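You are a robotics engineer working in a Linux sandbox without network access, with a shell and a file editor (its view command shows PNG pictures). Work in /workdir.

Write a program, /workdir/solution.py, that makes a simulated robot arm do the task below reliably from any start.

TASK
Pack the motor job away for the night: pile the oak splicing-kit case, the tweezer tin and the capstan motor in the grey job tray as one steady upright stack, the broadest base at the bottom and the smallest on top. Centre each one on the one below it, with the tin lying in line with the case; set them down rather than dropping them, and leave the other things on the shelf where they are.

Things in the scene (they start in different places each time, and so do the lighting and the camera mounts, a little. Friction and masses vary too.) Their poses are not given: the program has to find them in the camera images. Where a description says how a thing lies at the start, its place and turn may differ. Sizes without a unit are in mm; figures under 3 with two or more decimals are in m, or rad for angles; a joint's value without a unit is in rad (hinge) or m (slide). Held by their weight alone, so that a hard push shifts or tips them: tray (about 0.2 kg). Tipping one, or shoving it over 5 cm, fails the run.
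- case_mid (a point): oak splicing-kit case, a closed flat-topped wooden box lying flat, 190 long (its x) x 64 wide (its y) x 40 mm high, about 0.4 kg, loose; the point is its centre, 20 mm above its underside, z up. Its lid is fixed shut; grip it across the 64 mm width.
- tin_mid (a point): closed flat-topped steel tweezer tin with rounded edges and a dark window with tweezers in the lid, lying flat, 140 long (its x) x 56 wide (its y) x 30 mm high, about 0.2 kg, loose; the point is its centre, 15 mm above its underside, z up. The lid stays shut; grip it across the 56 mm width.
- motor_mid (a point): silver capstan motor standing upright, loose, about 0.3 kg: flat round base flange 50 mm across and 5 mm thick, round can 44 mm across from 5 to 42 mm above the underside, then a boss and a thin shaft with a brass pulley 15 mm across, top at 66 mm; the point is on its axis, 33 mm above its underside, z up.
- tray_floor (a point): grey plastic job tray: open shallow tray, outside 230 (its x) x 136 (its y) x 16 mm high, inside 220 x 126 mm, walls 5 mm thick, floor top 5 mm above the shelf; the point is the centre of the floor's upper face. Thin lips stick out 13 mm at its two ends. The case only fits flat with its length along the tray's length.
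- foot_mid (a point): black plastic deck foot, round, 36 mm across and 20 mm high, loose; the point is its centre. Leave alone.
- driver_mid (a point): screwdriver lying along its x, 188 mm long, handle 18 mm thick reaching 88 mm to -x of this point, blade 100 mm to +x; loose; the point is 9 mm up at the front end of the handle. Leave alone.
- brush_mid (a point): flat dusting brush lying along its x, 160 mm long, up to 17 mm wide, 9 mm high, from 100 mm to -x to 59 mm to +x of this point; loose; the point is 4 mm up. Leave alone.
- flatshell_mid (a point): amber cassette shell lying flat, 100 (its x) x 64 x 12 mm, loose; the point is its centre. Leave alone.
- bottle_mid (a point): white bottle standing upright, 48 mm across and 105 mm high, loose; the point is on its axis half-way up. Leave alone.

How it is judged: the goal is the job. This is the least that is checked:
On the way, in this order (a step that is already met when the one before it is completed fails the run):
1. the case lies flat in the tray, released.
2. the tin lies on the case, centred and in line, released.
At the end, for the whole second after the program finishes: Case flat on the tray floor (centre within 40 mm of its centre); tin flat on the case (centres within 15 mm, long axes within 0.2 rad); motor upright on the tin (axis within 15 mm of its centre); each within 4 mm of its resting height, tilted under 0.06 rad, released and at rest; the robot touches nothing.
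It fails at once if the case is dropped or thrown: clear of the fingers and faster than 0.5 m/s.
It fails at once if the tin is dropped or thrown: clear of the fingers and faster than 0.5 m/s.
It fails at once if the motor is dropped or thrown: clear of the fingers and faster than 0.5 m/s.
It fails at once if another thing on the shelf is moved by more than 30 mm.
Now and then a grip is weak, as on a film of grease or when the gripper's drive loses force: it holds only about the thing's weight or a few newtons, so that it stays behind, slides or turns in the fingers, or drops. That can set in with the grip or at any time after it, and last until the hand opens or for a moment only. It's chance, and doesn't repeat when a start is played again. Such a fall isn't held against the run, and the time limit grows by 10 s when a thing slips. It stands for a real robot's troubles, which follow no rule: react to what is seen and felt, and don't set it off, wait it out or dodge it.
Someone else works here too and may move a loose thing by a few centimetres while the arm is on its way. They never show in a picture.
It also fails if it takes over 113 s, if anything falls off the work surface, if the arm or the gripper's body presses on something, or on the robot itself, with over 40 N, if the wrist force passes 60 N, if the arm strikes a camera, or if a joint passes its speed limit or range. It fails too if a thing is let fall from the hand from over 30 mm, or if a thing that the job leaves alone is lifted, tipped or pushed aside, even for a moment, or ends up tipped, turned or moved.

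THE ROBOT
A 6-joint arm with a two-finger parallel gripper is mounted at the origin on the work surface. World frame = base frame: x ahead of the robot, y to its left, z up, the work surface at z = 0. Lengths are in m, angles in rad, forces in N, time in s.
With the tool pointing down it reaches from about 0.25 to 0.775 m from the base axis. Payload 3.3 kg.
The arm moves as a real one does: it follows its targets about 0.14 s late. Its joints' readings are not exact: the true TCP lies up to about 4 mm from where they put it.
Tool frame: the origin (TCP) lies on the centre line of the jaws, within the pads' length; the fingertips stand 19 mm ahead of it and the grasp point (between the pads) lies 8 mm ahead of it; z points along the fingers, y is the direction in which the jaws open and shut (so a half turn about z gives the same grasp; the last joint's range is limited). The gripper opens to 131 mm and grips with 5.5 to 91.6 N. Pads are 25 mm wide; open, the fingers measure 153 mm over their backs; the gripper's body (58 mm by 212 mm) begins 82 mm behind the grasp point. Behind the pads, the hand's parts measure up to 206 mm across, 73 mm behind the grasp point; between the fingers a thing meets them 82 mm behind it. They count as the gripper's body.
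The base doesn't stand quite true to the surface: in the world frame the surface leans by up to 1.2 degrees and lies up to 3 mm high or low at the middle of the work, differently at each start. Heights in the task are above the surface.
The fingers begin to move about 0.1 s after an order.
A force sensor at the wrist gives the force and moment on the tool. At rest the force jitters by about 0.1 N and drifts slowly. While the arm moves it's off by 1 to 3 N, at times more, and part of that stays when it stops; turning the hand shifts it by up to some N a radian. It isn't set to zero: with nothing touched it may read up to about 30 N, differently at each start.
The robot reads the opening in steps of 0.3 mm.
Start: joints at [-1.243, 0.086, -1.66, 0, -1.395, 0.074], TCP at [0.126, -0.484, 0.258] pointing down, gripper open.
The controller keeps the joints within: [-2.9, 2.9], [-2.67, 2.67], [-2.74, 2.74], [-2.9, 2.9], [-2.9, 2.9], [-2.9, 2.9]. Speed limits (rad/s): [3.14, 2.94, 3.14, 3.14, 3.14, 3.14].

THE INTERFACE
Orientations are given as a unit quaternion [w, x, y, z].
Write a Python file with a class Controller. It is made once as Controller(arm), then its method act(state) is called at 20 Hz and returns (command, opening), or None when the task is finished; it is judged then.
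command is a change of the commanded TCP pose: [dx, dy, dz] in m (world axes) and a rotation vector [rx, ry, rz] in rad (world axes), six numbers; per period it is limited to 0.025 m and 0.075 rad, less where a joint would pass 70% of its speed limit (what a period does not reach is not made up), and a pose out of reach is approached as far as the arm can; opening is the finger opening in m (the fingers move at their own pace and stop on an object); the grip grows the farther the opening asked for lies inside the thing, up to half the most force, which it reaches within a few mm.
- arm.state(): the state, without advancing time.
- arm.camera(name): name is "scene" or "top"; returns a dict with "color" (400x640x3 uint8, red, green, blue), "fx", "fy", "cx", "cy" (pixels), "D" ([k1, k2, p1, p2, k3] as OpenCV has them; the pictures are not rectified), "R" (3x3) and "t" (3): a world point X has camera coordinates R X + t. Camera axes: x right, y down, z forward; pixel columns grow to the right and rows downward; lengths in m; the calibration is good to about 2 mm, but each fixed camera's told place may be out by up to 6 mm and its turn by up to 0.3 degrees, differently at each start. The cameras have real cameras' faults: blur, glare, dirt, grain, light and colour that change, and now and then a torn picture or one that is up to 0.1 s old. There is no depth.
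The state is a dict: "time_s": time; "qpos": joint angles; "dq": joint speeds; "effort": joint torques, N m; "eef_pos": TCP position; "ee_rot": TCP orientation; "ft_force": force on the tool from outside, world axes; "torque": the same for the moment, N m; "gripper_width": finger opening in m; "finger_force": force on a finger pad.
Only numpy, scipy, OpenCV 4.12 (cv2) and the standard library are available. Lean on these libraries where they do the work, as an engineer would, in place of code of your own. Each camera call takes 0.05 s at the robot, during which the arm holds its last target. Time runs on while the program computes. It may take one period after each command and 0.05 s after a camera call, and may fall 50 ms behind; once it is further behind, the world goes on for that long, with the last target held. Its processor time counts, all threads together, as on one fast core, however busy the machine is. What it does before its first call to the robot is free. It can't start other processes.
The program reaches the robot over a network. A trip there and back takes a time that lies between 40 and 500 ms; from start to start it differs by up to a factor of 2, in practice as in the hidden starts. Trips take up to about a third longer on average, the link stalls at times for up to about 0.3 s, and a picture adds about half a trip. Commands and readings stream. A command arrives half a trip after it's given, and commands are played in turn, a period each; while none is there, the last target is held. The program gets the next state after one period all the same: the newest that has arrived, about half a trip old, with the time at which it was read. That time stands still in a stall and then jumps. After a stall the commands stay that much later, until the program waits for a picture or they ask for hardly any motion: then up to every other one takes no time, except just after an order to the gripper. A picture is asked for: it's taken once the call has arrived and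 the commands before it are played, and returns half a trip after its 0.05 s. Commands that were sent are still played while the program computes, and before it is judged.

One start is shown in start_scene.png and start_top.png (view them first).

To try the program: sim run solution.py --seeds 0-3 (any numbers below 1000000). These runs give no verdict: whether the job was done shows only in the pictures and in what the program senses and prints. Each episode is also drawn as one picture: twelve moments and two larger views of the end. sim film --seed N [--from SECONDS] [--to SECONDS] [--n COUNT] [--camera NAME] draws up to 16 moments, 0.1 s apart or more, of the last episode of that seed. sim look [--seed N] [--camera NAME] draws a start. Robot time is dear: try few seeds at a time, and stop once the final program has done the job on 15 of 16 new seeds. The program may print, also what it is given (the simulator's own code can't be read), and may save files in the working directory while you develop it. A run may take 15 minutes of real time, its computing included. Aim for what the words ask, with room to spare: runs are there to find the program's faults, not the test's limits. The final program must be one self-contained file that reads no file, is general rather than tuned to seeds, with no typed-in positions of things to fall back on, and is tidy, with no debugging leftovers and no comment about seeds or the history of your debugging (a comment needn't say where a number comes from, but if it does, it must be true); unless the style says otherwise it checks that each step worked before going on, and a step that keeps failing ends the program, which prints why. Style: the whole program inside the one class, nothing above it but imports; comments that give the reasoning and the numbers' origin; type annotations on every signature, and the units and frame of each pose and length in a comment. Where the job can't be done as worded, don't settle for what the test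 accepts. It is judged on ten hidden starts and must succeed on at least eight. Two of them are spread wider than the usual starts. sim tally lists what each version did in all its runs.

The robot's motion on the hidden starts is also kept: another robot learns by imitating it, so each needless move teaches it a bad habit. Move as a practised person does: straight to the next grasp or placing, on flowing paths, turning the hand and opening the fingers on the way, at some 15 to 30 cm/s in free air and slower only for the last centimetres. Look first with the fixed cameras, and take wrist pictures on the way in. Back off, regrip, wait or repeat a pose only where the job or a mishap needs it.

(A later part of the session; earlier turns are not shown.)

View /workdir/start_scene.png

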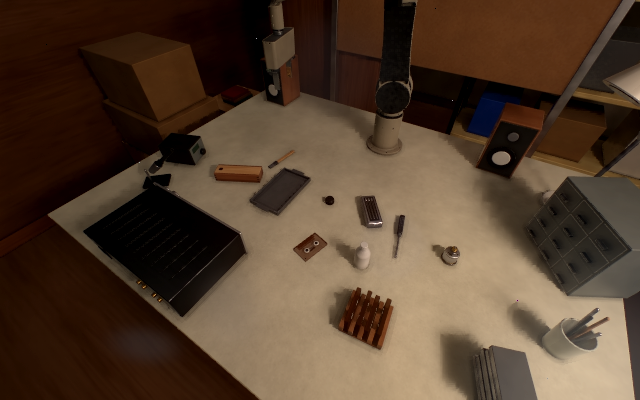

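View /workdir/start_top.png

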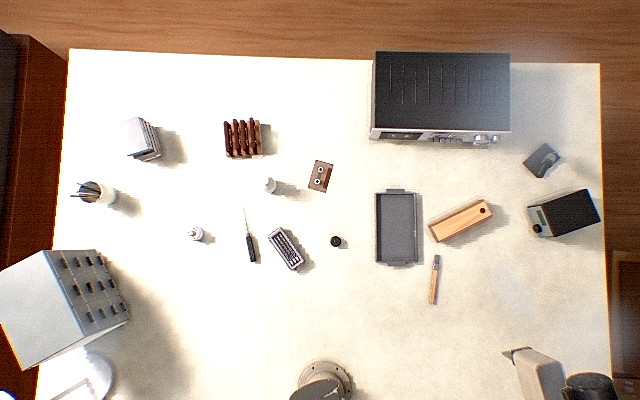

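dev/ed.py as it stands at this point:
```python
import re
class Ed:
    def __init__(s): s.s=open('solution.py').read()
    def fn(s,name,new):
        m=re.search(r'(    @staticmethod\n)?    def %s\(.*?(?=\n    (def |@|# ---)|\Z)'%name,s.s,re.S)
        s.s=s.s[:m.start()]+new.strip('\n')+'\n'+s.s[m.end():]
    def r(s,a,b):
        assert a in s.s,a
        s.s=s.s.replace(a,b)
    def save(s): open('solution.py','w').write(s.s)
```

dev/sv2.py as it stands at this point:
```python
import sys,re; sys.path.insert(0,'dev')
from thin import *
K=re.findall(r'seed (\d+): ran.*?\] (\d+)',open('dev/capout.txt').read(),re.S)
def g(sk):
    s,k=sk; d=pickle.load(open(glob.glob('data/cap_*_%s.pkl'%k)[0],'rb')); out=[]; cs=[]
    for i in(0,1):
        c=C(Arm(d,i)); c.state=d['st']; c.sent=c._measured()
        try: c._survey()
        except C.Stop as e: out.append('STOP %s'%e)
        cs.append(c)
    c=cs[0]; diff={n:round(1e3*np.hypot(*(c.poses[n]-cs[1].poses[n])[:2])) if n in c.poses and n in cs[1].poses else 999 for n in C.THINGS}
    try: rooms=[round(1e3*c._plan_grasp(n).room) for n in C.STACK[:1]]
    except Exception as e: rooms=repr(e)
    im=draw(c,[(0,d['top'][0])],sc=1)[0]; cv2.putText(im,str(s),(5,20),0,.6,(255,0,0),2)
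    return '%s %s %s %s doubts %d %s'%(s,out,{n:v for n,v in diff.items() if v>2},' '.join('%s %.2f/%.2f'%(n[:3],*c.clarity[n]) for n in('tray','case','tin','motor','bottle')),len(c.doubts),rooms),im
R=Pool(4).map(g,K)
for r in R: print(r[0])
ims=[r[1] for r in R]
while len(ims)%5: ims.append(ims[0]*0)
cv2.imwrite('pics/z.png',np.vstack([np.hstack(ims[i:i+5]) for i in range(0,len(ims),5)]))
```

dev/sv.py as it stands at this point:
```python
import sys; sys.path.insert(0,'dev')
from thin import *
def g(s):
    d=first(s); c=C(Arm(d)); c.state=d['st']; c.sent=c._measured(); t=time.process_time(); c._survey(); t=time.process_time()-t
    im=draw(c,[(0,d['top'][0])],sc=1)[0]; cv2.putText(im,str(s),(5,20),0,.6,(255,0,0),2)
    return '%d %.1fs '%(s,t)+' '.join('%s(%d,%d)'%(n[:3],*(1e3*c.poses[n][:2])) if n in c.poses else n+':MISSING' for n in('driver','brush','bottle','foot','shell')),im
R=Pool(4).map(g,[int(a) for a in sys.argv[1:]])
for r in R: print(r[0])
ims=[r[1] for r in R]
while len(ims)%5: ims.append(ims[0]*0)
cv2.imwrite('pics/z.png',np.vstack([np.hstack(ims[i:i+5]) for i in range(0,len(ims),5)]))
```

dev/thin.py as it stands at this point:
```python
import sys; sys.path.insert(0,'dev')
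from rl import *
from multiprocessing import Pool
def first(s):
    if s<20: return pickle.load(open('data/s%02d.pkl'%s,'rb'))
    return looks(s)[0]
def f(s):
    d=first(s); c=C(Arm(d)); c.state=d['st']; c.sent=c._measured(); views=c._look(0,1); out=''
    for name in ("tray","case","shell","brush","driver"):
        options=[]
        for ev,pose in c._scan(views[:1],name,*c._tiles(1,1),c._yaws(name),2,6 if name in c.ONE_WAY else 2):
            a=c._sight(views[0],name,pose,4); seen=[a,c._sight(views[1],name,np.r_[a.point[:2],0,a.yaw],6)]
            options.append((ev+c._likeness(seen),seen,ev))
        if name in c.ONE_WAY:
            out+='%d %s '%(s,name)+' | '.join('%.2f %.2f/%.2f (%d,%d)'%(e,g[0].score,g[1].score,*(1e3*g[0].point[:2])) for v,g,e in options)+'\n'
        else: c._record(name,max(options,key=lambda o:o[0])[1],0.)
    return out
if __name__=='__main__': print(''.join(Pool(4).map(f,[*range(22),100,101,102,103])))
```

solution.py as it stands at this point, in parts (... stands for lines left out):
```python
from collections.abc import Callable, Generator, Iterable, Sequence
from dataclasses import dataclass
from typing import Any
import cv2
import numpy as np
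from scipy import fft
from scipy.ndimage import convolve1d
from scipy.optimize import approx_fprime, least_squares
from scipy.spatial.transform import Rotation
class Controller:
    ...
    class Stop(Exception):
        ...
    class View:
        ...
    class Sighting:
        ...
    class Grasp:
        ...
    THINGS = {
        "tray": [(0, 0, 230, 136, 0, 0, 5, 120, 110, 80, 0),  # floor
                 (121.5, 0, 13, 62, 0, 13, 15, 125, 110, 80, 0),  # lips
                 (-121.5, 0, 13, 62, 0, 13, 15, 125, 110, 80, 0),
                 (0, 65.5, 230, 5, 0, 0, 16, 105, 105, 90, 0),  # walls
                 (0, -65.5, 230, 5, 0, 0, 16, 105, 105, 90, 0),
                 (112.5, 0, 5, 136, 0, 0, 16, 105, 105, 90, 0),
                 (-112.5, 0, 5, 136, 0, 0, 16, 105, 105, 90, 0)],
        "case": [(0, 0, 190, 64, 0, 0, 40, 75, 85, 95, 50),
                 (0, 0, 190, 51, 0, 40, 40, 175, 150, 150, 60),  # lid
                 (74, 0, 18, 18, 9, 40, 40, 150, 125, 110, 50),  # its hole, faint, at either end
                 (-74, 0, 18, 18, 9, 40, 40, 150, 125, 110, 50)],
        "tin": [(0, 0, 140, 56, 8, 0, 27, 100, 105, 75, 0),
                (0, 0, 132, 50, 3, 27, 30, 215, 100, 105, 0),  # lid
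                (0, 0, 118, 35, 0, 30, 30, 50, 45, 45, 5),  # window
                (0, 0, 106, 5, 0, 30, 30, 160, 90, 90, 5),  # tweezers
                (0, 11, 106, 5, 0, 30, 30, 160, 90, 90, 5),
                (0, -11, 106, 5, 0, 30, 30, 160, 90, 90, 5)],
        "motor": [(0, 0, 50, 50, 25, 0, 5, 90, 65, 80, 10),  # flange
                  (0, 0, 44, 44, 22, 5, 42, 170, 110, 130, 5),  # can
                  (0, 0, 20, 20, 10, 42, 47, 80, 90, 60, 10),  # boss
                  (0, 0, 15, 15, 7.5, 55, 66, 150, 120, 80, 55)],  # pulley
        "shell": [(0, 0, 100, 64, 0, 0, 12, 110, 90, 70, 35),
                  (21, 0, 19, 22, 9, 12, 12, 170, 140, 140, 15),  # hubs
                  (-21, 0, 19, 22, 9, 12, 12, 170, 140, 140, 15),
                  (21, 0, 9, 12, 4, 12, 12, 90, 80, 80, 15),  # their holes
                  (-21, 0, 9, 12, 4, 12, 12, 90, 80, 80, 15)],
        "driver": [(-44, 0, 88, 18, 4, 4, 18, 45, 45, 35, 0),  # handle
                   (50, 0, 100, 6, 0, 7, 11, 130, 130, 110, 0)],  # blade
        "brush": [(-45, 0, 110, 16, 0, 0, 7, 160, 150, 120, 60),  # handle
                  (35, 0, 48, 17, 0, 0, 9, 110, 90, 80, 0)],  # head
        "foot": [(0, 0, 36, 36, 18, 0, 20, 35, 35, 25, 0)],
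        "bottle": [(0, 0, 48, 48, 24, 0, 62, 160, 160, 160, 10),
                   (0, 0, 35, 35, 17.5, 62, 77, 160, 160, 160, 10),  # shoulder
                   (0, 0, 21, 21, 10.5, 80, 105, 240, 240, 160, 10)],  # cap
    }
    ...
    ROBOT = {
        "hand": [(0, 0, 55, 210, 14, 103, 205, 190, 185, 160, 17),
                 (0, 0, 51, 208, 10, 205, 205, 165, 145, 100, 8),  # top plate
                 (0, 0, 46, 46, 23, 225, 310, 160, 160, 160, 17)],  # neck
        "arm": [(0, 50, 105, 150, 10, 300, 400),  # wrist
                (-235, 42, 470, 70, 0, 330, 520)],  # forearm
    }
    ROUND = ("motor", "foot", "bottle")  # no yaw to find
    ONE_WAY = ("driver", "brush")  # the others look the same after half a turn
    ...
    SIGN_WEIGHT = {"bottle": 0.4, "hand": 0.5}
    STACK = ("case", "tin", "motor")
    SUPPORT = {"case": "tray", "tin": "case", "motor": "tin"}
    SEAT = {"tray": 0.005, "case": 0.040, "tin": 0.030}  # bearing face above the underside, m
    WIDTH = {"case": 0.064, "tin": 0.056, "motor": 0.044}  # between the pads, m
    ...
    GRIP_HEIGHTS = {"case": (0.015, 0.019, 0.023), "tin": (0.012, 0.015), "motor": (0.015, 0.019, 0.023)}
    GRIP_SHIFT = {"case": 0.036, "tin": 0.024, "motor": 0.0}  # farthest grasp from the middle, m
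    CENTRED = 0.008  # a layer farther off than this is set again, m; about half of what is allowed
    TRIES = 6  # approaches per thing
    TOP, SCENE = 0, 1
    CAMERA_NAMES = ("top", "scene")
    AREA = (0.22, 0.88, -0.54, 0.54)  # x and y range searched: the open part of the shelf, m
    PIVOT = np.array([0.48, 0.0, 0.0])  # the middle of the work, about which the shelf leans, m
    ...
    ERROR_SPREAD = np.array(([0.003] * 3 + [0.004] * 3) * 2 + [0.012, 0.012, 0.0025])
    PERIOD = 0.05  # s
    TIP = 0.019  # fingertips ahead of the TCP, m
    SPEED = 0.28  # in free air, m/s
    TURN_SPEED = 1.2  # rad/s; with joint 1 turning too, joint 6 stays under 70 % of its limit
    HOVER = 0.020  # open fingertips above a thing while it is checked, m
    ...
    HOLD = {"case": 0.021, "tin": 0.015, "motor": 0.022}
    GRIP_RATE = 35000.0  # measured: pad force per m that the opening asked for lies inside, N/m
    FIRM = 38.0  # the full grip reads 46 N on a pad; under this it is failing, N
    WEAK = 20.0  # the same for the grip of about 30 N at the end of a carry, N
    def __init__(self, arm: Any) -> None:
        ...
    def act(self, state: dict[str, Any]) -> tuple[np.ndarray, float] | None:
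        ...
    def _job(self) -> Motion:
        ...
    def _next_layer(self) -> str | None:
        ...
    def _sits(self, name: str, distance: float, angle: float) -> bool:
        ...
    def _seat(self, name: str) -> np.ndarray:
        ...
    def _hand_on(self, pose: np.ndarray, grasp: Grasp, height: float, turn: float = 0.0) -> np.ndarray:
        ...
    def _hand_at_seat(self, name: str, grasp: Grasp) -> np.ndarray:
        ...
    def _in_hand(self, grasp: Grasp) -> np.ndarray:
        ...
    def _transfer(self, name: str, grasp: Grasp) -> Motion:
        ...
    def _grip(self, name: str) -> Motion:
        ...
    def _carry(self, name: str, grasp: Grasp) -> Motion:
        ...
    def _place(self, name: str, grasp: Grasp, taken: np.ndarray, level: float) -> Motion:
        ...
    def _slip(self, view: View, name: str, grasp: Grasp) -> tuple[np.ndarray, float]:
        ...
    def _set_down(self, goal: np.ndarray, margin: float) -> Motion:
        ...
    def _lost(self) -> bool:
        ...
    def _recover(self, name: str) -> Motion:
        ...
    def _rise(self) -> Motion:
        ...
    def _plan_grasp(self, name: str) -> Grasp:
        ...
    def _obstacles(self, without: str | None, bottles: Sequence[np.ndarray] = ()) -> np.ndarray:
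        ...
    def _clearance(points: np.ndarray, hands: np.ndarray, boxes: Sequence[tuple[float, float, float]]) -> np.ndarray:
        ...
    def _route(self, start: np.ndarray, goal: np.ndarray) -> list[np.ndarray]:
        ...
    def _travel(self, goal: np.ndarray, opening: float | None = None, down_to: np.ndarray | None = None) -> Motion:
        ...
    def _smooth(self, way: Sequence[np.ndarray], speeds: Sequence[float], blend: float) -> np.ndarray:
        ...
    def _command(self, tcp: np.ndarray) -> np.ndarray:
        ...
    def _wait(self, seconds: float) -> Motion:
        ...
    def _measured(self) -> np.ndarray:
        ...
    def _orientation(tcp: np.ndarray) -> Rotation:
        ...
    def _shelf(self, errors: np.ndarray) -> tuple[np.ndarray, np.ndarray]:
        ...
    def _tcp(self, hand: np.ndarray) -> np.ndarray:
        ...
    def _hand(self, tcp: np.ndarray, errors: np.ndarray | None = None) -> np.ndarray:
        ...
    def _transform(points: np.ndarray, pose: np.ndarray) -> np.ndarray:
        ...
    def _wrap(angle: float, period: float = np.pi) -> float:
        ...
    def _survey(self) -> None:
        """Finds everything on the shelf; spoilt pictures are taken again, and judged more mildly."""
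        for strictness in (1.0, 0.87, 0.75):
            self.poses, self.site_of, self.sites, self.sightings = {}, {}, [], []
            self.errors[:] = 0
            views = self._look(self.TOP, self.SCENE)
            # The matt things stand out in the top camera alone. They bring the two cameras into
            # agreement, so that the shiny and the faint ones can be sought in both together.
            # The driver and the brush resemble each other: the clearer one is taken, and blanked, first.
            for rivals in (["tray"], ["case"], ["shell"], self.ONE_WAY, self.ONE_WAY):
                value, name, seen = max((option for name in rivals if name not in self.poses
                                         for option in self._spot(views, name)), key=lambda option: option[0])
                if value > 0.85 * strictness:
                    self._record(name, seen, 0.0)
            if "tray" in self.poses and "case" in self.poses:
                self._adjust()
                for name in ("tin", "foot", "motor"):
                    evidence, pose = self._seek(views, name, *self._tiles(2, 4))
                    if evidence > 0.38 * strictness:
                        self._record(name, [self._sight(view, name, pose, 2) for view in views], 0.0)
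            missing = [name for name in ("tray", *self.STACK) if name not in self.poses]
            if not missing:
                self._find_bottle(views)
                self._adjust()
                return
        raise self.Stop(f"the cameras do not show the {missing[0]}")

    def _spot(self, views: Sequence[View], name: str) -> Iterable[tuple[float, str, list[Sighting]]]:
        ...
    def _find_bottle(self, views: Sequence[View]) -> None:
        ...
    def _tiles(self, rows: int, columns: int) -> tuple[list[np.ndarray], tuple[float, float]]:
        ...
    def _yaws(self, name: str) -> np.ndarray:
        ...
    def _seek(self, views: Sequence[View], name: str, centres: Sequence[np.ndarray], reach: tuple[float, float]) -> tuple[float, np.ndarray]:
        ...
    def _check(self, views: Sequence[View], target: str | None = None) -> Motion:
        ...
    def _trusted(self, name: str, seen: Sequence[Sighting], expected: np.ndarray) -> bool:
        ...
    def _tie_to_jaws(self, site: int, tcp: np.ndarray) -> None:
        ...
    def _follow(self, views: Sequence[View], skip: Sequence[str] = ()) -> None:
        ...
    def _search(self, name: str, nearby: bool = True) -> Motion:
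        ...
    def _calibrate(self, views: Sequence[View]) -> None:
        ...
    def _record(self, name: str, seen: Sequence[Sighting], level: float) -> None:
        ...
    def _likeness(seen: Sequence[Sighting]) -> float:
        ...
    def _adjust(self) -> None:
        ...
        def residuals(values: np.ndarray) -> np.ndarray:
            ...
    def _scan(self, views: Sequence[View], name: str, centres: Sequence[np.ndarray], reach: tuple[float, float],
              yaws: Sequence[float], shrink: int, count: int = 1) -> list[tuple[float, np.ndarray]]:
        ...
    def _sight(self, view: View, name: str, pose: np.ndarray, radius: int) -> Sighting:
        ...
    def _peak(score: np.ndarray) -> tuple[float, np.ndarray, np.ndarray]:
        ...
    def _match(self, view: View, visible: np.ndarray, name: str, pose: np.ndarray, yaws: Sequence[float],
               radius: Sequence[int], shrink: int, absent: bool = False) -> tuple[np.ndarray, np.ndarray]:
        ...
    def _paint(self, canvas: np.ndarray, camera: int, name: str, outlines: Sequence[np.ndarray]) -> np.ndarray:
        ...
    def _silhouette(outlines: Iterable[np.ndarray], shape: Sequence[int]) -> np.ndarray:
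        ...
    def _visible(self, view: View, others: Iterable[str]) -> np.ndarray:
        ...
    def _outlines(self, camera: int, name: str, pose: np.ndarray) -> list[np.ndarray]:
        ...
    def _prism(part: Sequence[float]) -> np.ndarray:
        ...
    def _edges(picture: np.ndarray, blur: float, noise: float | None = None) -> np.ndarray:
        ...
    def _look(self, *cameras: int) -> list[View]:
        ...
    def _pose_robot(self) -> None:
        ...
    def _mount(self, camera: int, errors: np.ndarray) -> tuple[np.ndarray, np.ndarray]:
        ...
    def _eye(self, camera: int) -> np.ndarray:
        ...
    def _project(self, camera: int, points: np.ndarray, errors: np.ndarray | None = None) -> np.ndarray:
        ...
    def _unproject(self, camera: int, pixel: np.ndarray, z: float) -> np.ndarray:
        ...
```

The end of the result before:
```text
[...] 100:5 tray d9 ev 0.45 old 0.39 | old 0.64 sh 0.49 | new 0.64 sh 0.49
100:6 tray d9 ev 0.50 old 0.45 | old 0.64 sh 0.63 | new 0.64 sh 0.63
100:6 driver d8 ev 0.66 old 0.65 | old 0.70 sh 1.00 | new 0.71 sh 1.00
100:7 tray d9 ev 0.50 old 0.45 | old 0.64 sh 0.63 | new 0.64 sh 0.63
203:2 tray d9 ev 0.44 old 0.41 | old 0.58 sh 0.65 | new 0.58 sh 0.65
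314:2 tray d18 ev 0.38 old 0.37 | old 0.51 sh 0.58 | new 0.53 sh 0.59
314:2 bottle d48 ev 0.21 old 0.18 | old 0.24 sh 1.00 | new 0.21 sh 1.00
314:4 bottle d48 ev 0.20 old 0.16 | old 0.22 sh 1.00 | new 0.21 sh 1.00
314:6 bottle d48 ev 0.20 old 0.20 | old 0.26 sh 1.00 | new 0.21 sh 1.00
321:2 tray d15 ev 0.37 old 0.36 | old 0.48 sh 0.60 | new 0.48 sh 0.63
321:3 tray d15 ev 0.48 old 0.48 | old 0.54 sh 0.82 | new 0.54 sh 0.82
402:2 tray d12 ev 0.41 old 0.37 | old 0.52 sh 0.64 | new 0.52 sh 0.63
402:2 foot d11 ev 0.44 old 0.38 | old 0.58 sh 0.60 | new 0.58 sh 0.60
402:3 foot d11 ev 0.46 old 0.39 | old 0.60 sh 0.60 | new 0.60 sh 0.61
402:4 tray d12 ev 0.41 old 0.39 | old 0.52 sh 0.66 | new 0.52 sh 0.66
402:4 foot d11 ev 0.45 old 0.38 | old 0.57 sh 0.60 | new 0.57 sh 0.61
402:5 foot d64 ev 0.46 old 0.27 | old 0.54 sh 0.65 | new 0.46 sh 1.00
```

```bash
cd /workdir && export OPENBLAS_NUM_THREADS=1; python3 - <<'P'
import sys; sys.path.insert(0,'dev')
from ed import Ed
e=Ed()
e.r('''                for name in ("tin", "foot", "motor"):
                    evidence, pose = self._seek(views, name, *self._tiles(2, 4))
''','''                for rivals in (["tin"], ["foot", "motor"], ["foot", "motor"]):  # these two are alike as well
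                    evidence, pose, name = max(((*self._seek(views, name, *self._tiles(2, 4)), name) for name in rivals
                                                if name not in self.poses), key=lambda option: option[0])
''')
e.save()
P
sed -n '/def _survey/,/def _find_bottle/p' solution.py; python3 dev/sv2.py | cut -c1-110 | grep -v '\[\] {}'; cp pics/z.png pics/z2.png; python3 dev/sv.py $(seq 0 21) 100 101 102 103 203 402
```

View /workdir/pics/z.png

View /workdir/pics/z2.png

```text
    def _survey(self) -> None:
        """Finds everything on the shelf; spoilt pictures are taken again, and judged more mildly."""
        for strictness in (1.0, 0.87, 0.75):
            self.poses, self.site_of, self.sites, self.sightings = {}, {}, [], []
            self.errors[:] = 0
            views = self._look(self.TOP, self.SCENE)
            # The matt things stand out in the top camera alone. They bring the two cameras into
            # agreement, so that the shiny and the faint ones can be sought in both together.
            # The driver and the brush resemble each other: the clearer one is taken, and blanked, first.
            for rivals in (["tray"], ["case"], ["shell"], self.ONE_WAY, self.ONE_WAY):
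                value, name, seen = max((option for name in rivals if name not in self.poses
                                         for option in self._spot(views, name)), key=lambda option: option[0])
                if value > 0.85 * strictness:
                    self._record(name, seen, 0.0)
            if "tray" in self.poses and "case" in self.poses:
                self._adjust()
                for rivals in (["tin"], ["foot", "motor"], ["foot", "motor"]):  # these two are alike as well
                    evidence, pose, name = max(((*self._seek(views, name, *self._tiles(2, 4)), name) for name in rivals
                                                if name not in self.poses), key=lambda option: option[0])
                    if evidence > 0.38 * strictness:
                        self._record(name, [self._sight(view, name, pose, 2) for view in views], 0.0)
            missing = [name for name in ("tray", *self.STACK) if name not in self.poses]
            if not missing:
                self._find_bottle(views)
                self._adjust()
                return
        raise self.Stop(f"the cameras do not show the {missing[0]}")

    def _spot(self, views: Sequence[View], name: str) -> Iterable[tuple[float, str, list[Sighting]]]:
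        """Where the top camera may show a thing, each place rated by its match in both cameras."""
        count = 4 if name in self.ONE_WAY else 2  # a thin thing resembles any straight edge
        for evidence, pose in self._scan(views[:1], name, *self._tiles(1, 1), self._yaws(name), 2, count):
            above = self._sight(views[0], name, pose, 4)
            seen = [above, self._sight(views[1], name, np.r_[above.point[:2], 0, above.yaw], 6)]
            yield evidence + self._likeness(seen), name, seen

    def _find_bottle(self, views: Sequence[View]) -> None:
0 2.3s dri(550,154) bru(471,-209) bot(717,228) foo(373,-123) she(711,-76)
1 2.0s dri(659,374) bru(387,-347) bot(654,164) foo(453,39) she(706,88)
2 2.4s dri(384,349) bru(569,-269) bot(697,164) foo(429,-43) she(842,77)
3 2.0s dri(489,257) bru(494,-275) bot(638,188) foo(540,-11) she(690,-83)
4 3.0s dri(481,202) bru(339,-392) bot(635,166) foo(395,-22) she(676,-16)
5 2.6s dri(515,232) bru(461,-238) bot(647,158) foo(473,1) she(735,-76)
6 2.4s dri(472,203) bru(522,-206) bot(634,233) foo(454,53) she(684,43)
7 2.2s dri(450,264) bru(484,-231) bot(780,114) foo(622,77) she(849,-5)
8 2.1s dri(501,223) bru(553,-261) bot(682,170) foo(473,16) she(689,-3)
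9 2.2s dri(473,299) bru(462,-223) bot(637,166) foo(414,-11) she(695,-26)
10 2.4s dri(624,111) bru(318,-348) bot(693,163) foo(496,6) she(707,-55)
11 2.2s dri(568,244) bru(497,-113) bot(679,174) foo(483,32) she(707,-12)
12 2.4s dri(479,207) bru(550,-184) bot(627,241) foo(419,8) she(680,137)
13 2.1s dri(510,226) bru(419,-97) bot(715,164) foo(538,-24) she(710,-21)
14 2.7s dri(517,218) bru(466,-268) bot(706,195) foo(701,-80) she(744,51)
15 2.1s dri(459,248) bru(449,-195) bot(686,179) foo(520,-2) she(693,41)
16 2.1s dri(527,234) bru(660,-292) bot(695,206) foo(509,0) she(704,24)
17 2.0s dri(491,234) bru(367,-90) bot(673,211) foo(449,21) she(721,67)
18 2.1s dri(438,210) bru(474,-225) bot(670,177) foo(447,-6) she(682,52)
19 2.1s dri(506,191) bru(464,-258) bot(654,229) foo(547,15) she(669,-3)
20 3.3s dri(609,91) bru(456,-255) bot(699,184) foo(467,-15) she(685,-16)
21 2.3s dri(503,200) bru(370,-339) bot(672,155) foo(594,-4) she(746,-9)
100 2.5s dri(492,256) bru(519,-254) bot(655,220) foo(514,9) she(684,-44)
101 2.8s dri(432,198) bru(507,-191) bot(706,202) foo(663,42) she(684,-39)
102 2.8s dri(437,266) bru(413,-285) bot(652,191) foo(487,16) she(666,86)
103 2.3s dri(486,137) bru(468,-239) bot(643,176) foo(414,-15) she(756,14)
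203 3.5s dri(468,296) bru(441,-253) bot(683,209) foo(472,-9) she(679,67)
402 2.8s dri(445,256) bru(438,-208) bot(718,254) foo(456,464) she(715,-44)
```

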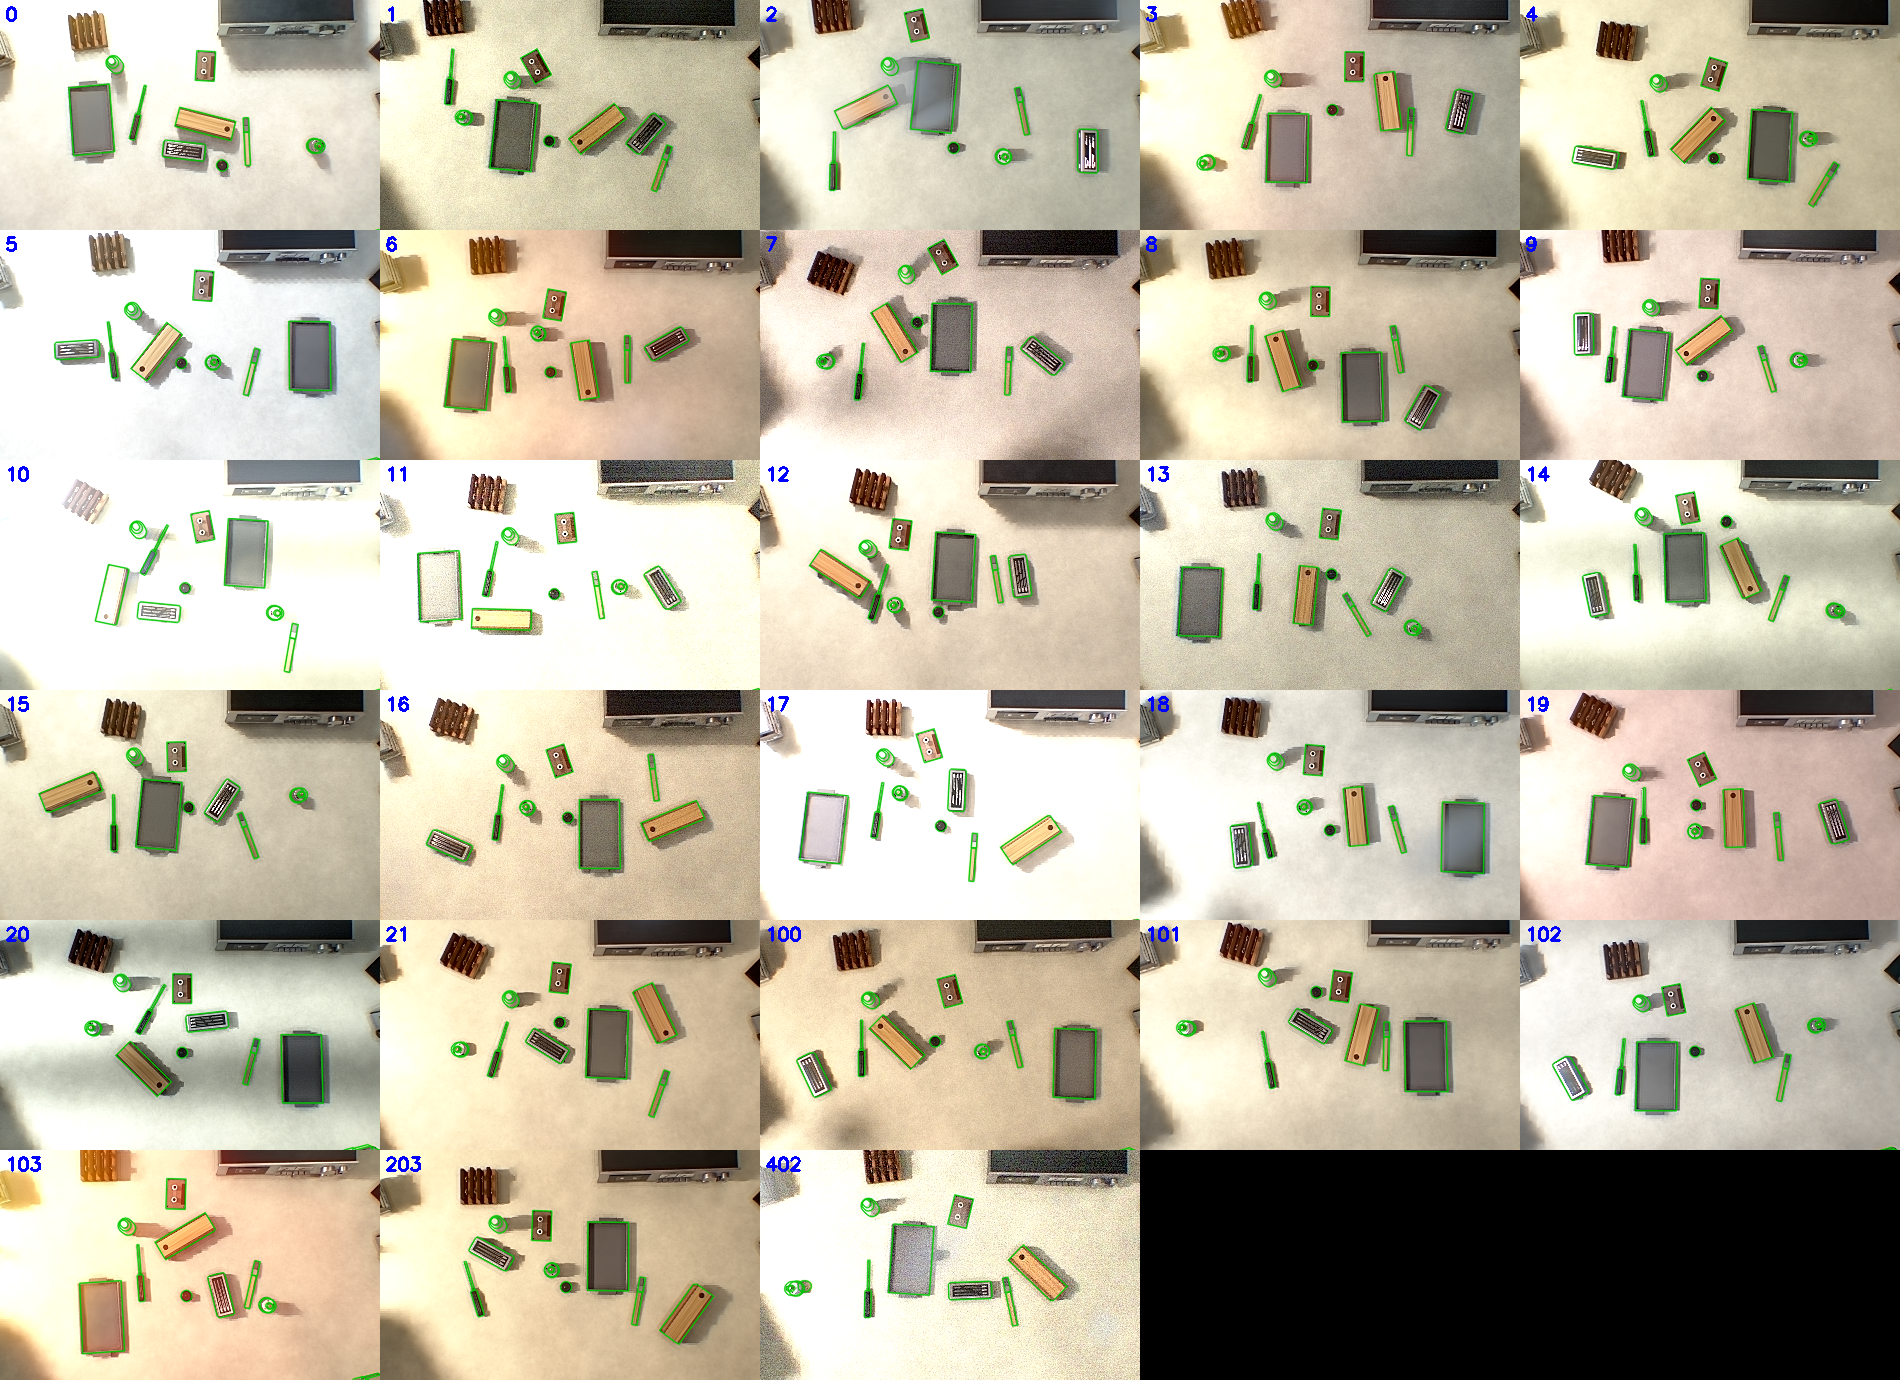

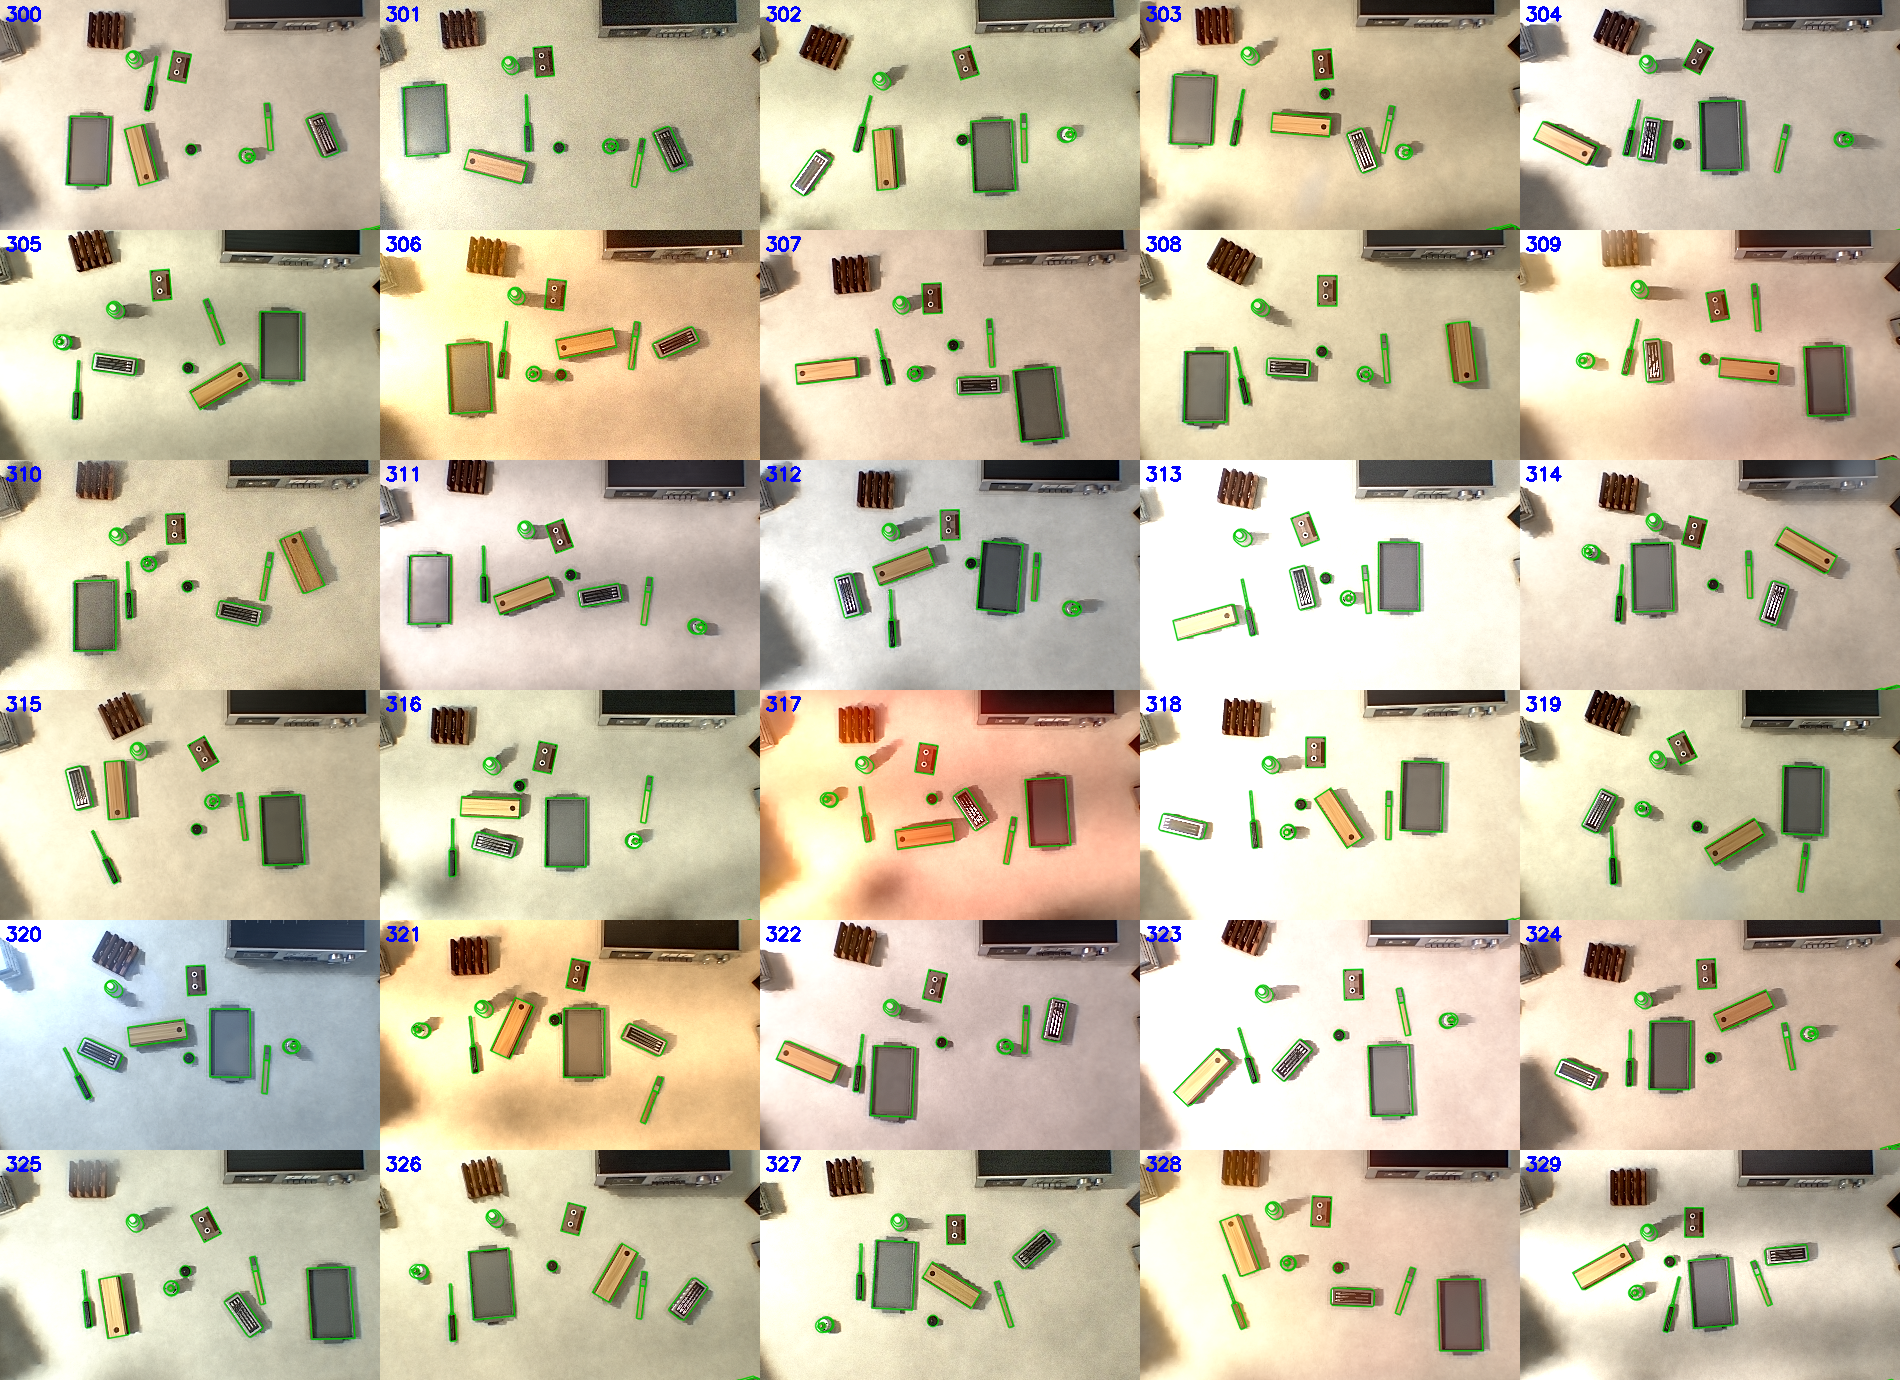

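```bash
cd /workdir && export OPENBLAS_NUM_THREADS=1; python3 - <<'P'
import sys; sys.path.insert(0,'dev')
from thin import *
LK=looks(402); d=LK[0]; c=C(Arm(d)); c.state=d['st']; c.sent=c._measured(); c._survey()
v=c._look(0,1); f=c.poses.pop('foot')
for vs in (v,v[:1],v[1:]): print([(round(e,2),np.round(p[:2]*1e3)) for e,p in c._scan(vs,'foot',*c._tiles(2,4),[0.],1,2)[:4]])
ims=[cv2.resize(l[n][0]['color'][100:330,140:520,::-1],None,fx=2.2,fy=2.2,interpolation=cv2.INTER_CUBIC) for l in LK[:2] for n in('top','scene')]
cv2.imwrite('pics/z.png',np.vstack([np.hstack(ims[:2]),np.hstack(ims[2:])]))
P
```

View /workdir/pics/z.png

```text
[(0.45, array([457., 465.])), (0.39, array([568.,  27.])), (0.33, array([ 583., -294.])), (0.33, array([ 490., -399.]))]
[(0.46, array([454., 462.])), (0.37, array([568.,   6.])), (0.37, array([823., 264.])), (0.36, array([373., 249.]))]
[(0.51, array([460., 462.])), (0.48, array([571.,  30.])), (0.42, array([ 298., -366.])), (0.42, array([ 490., -399.]))]
```

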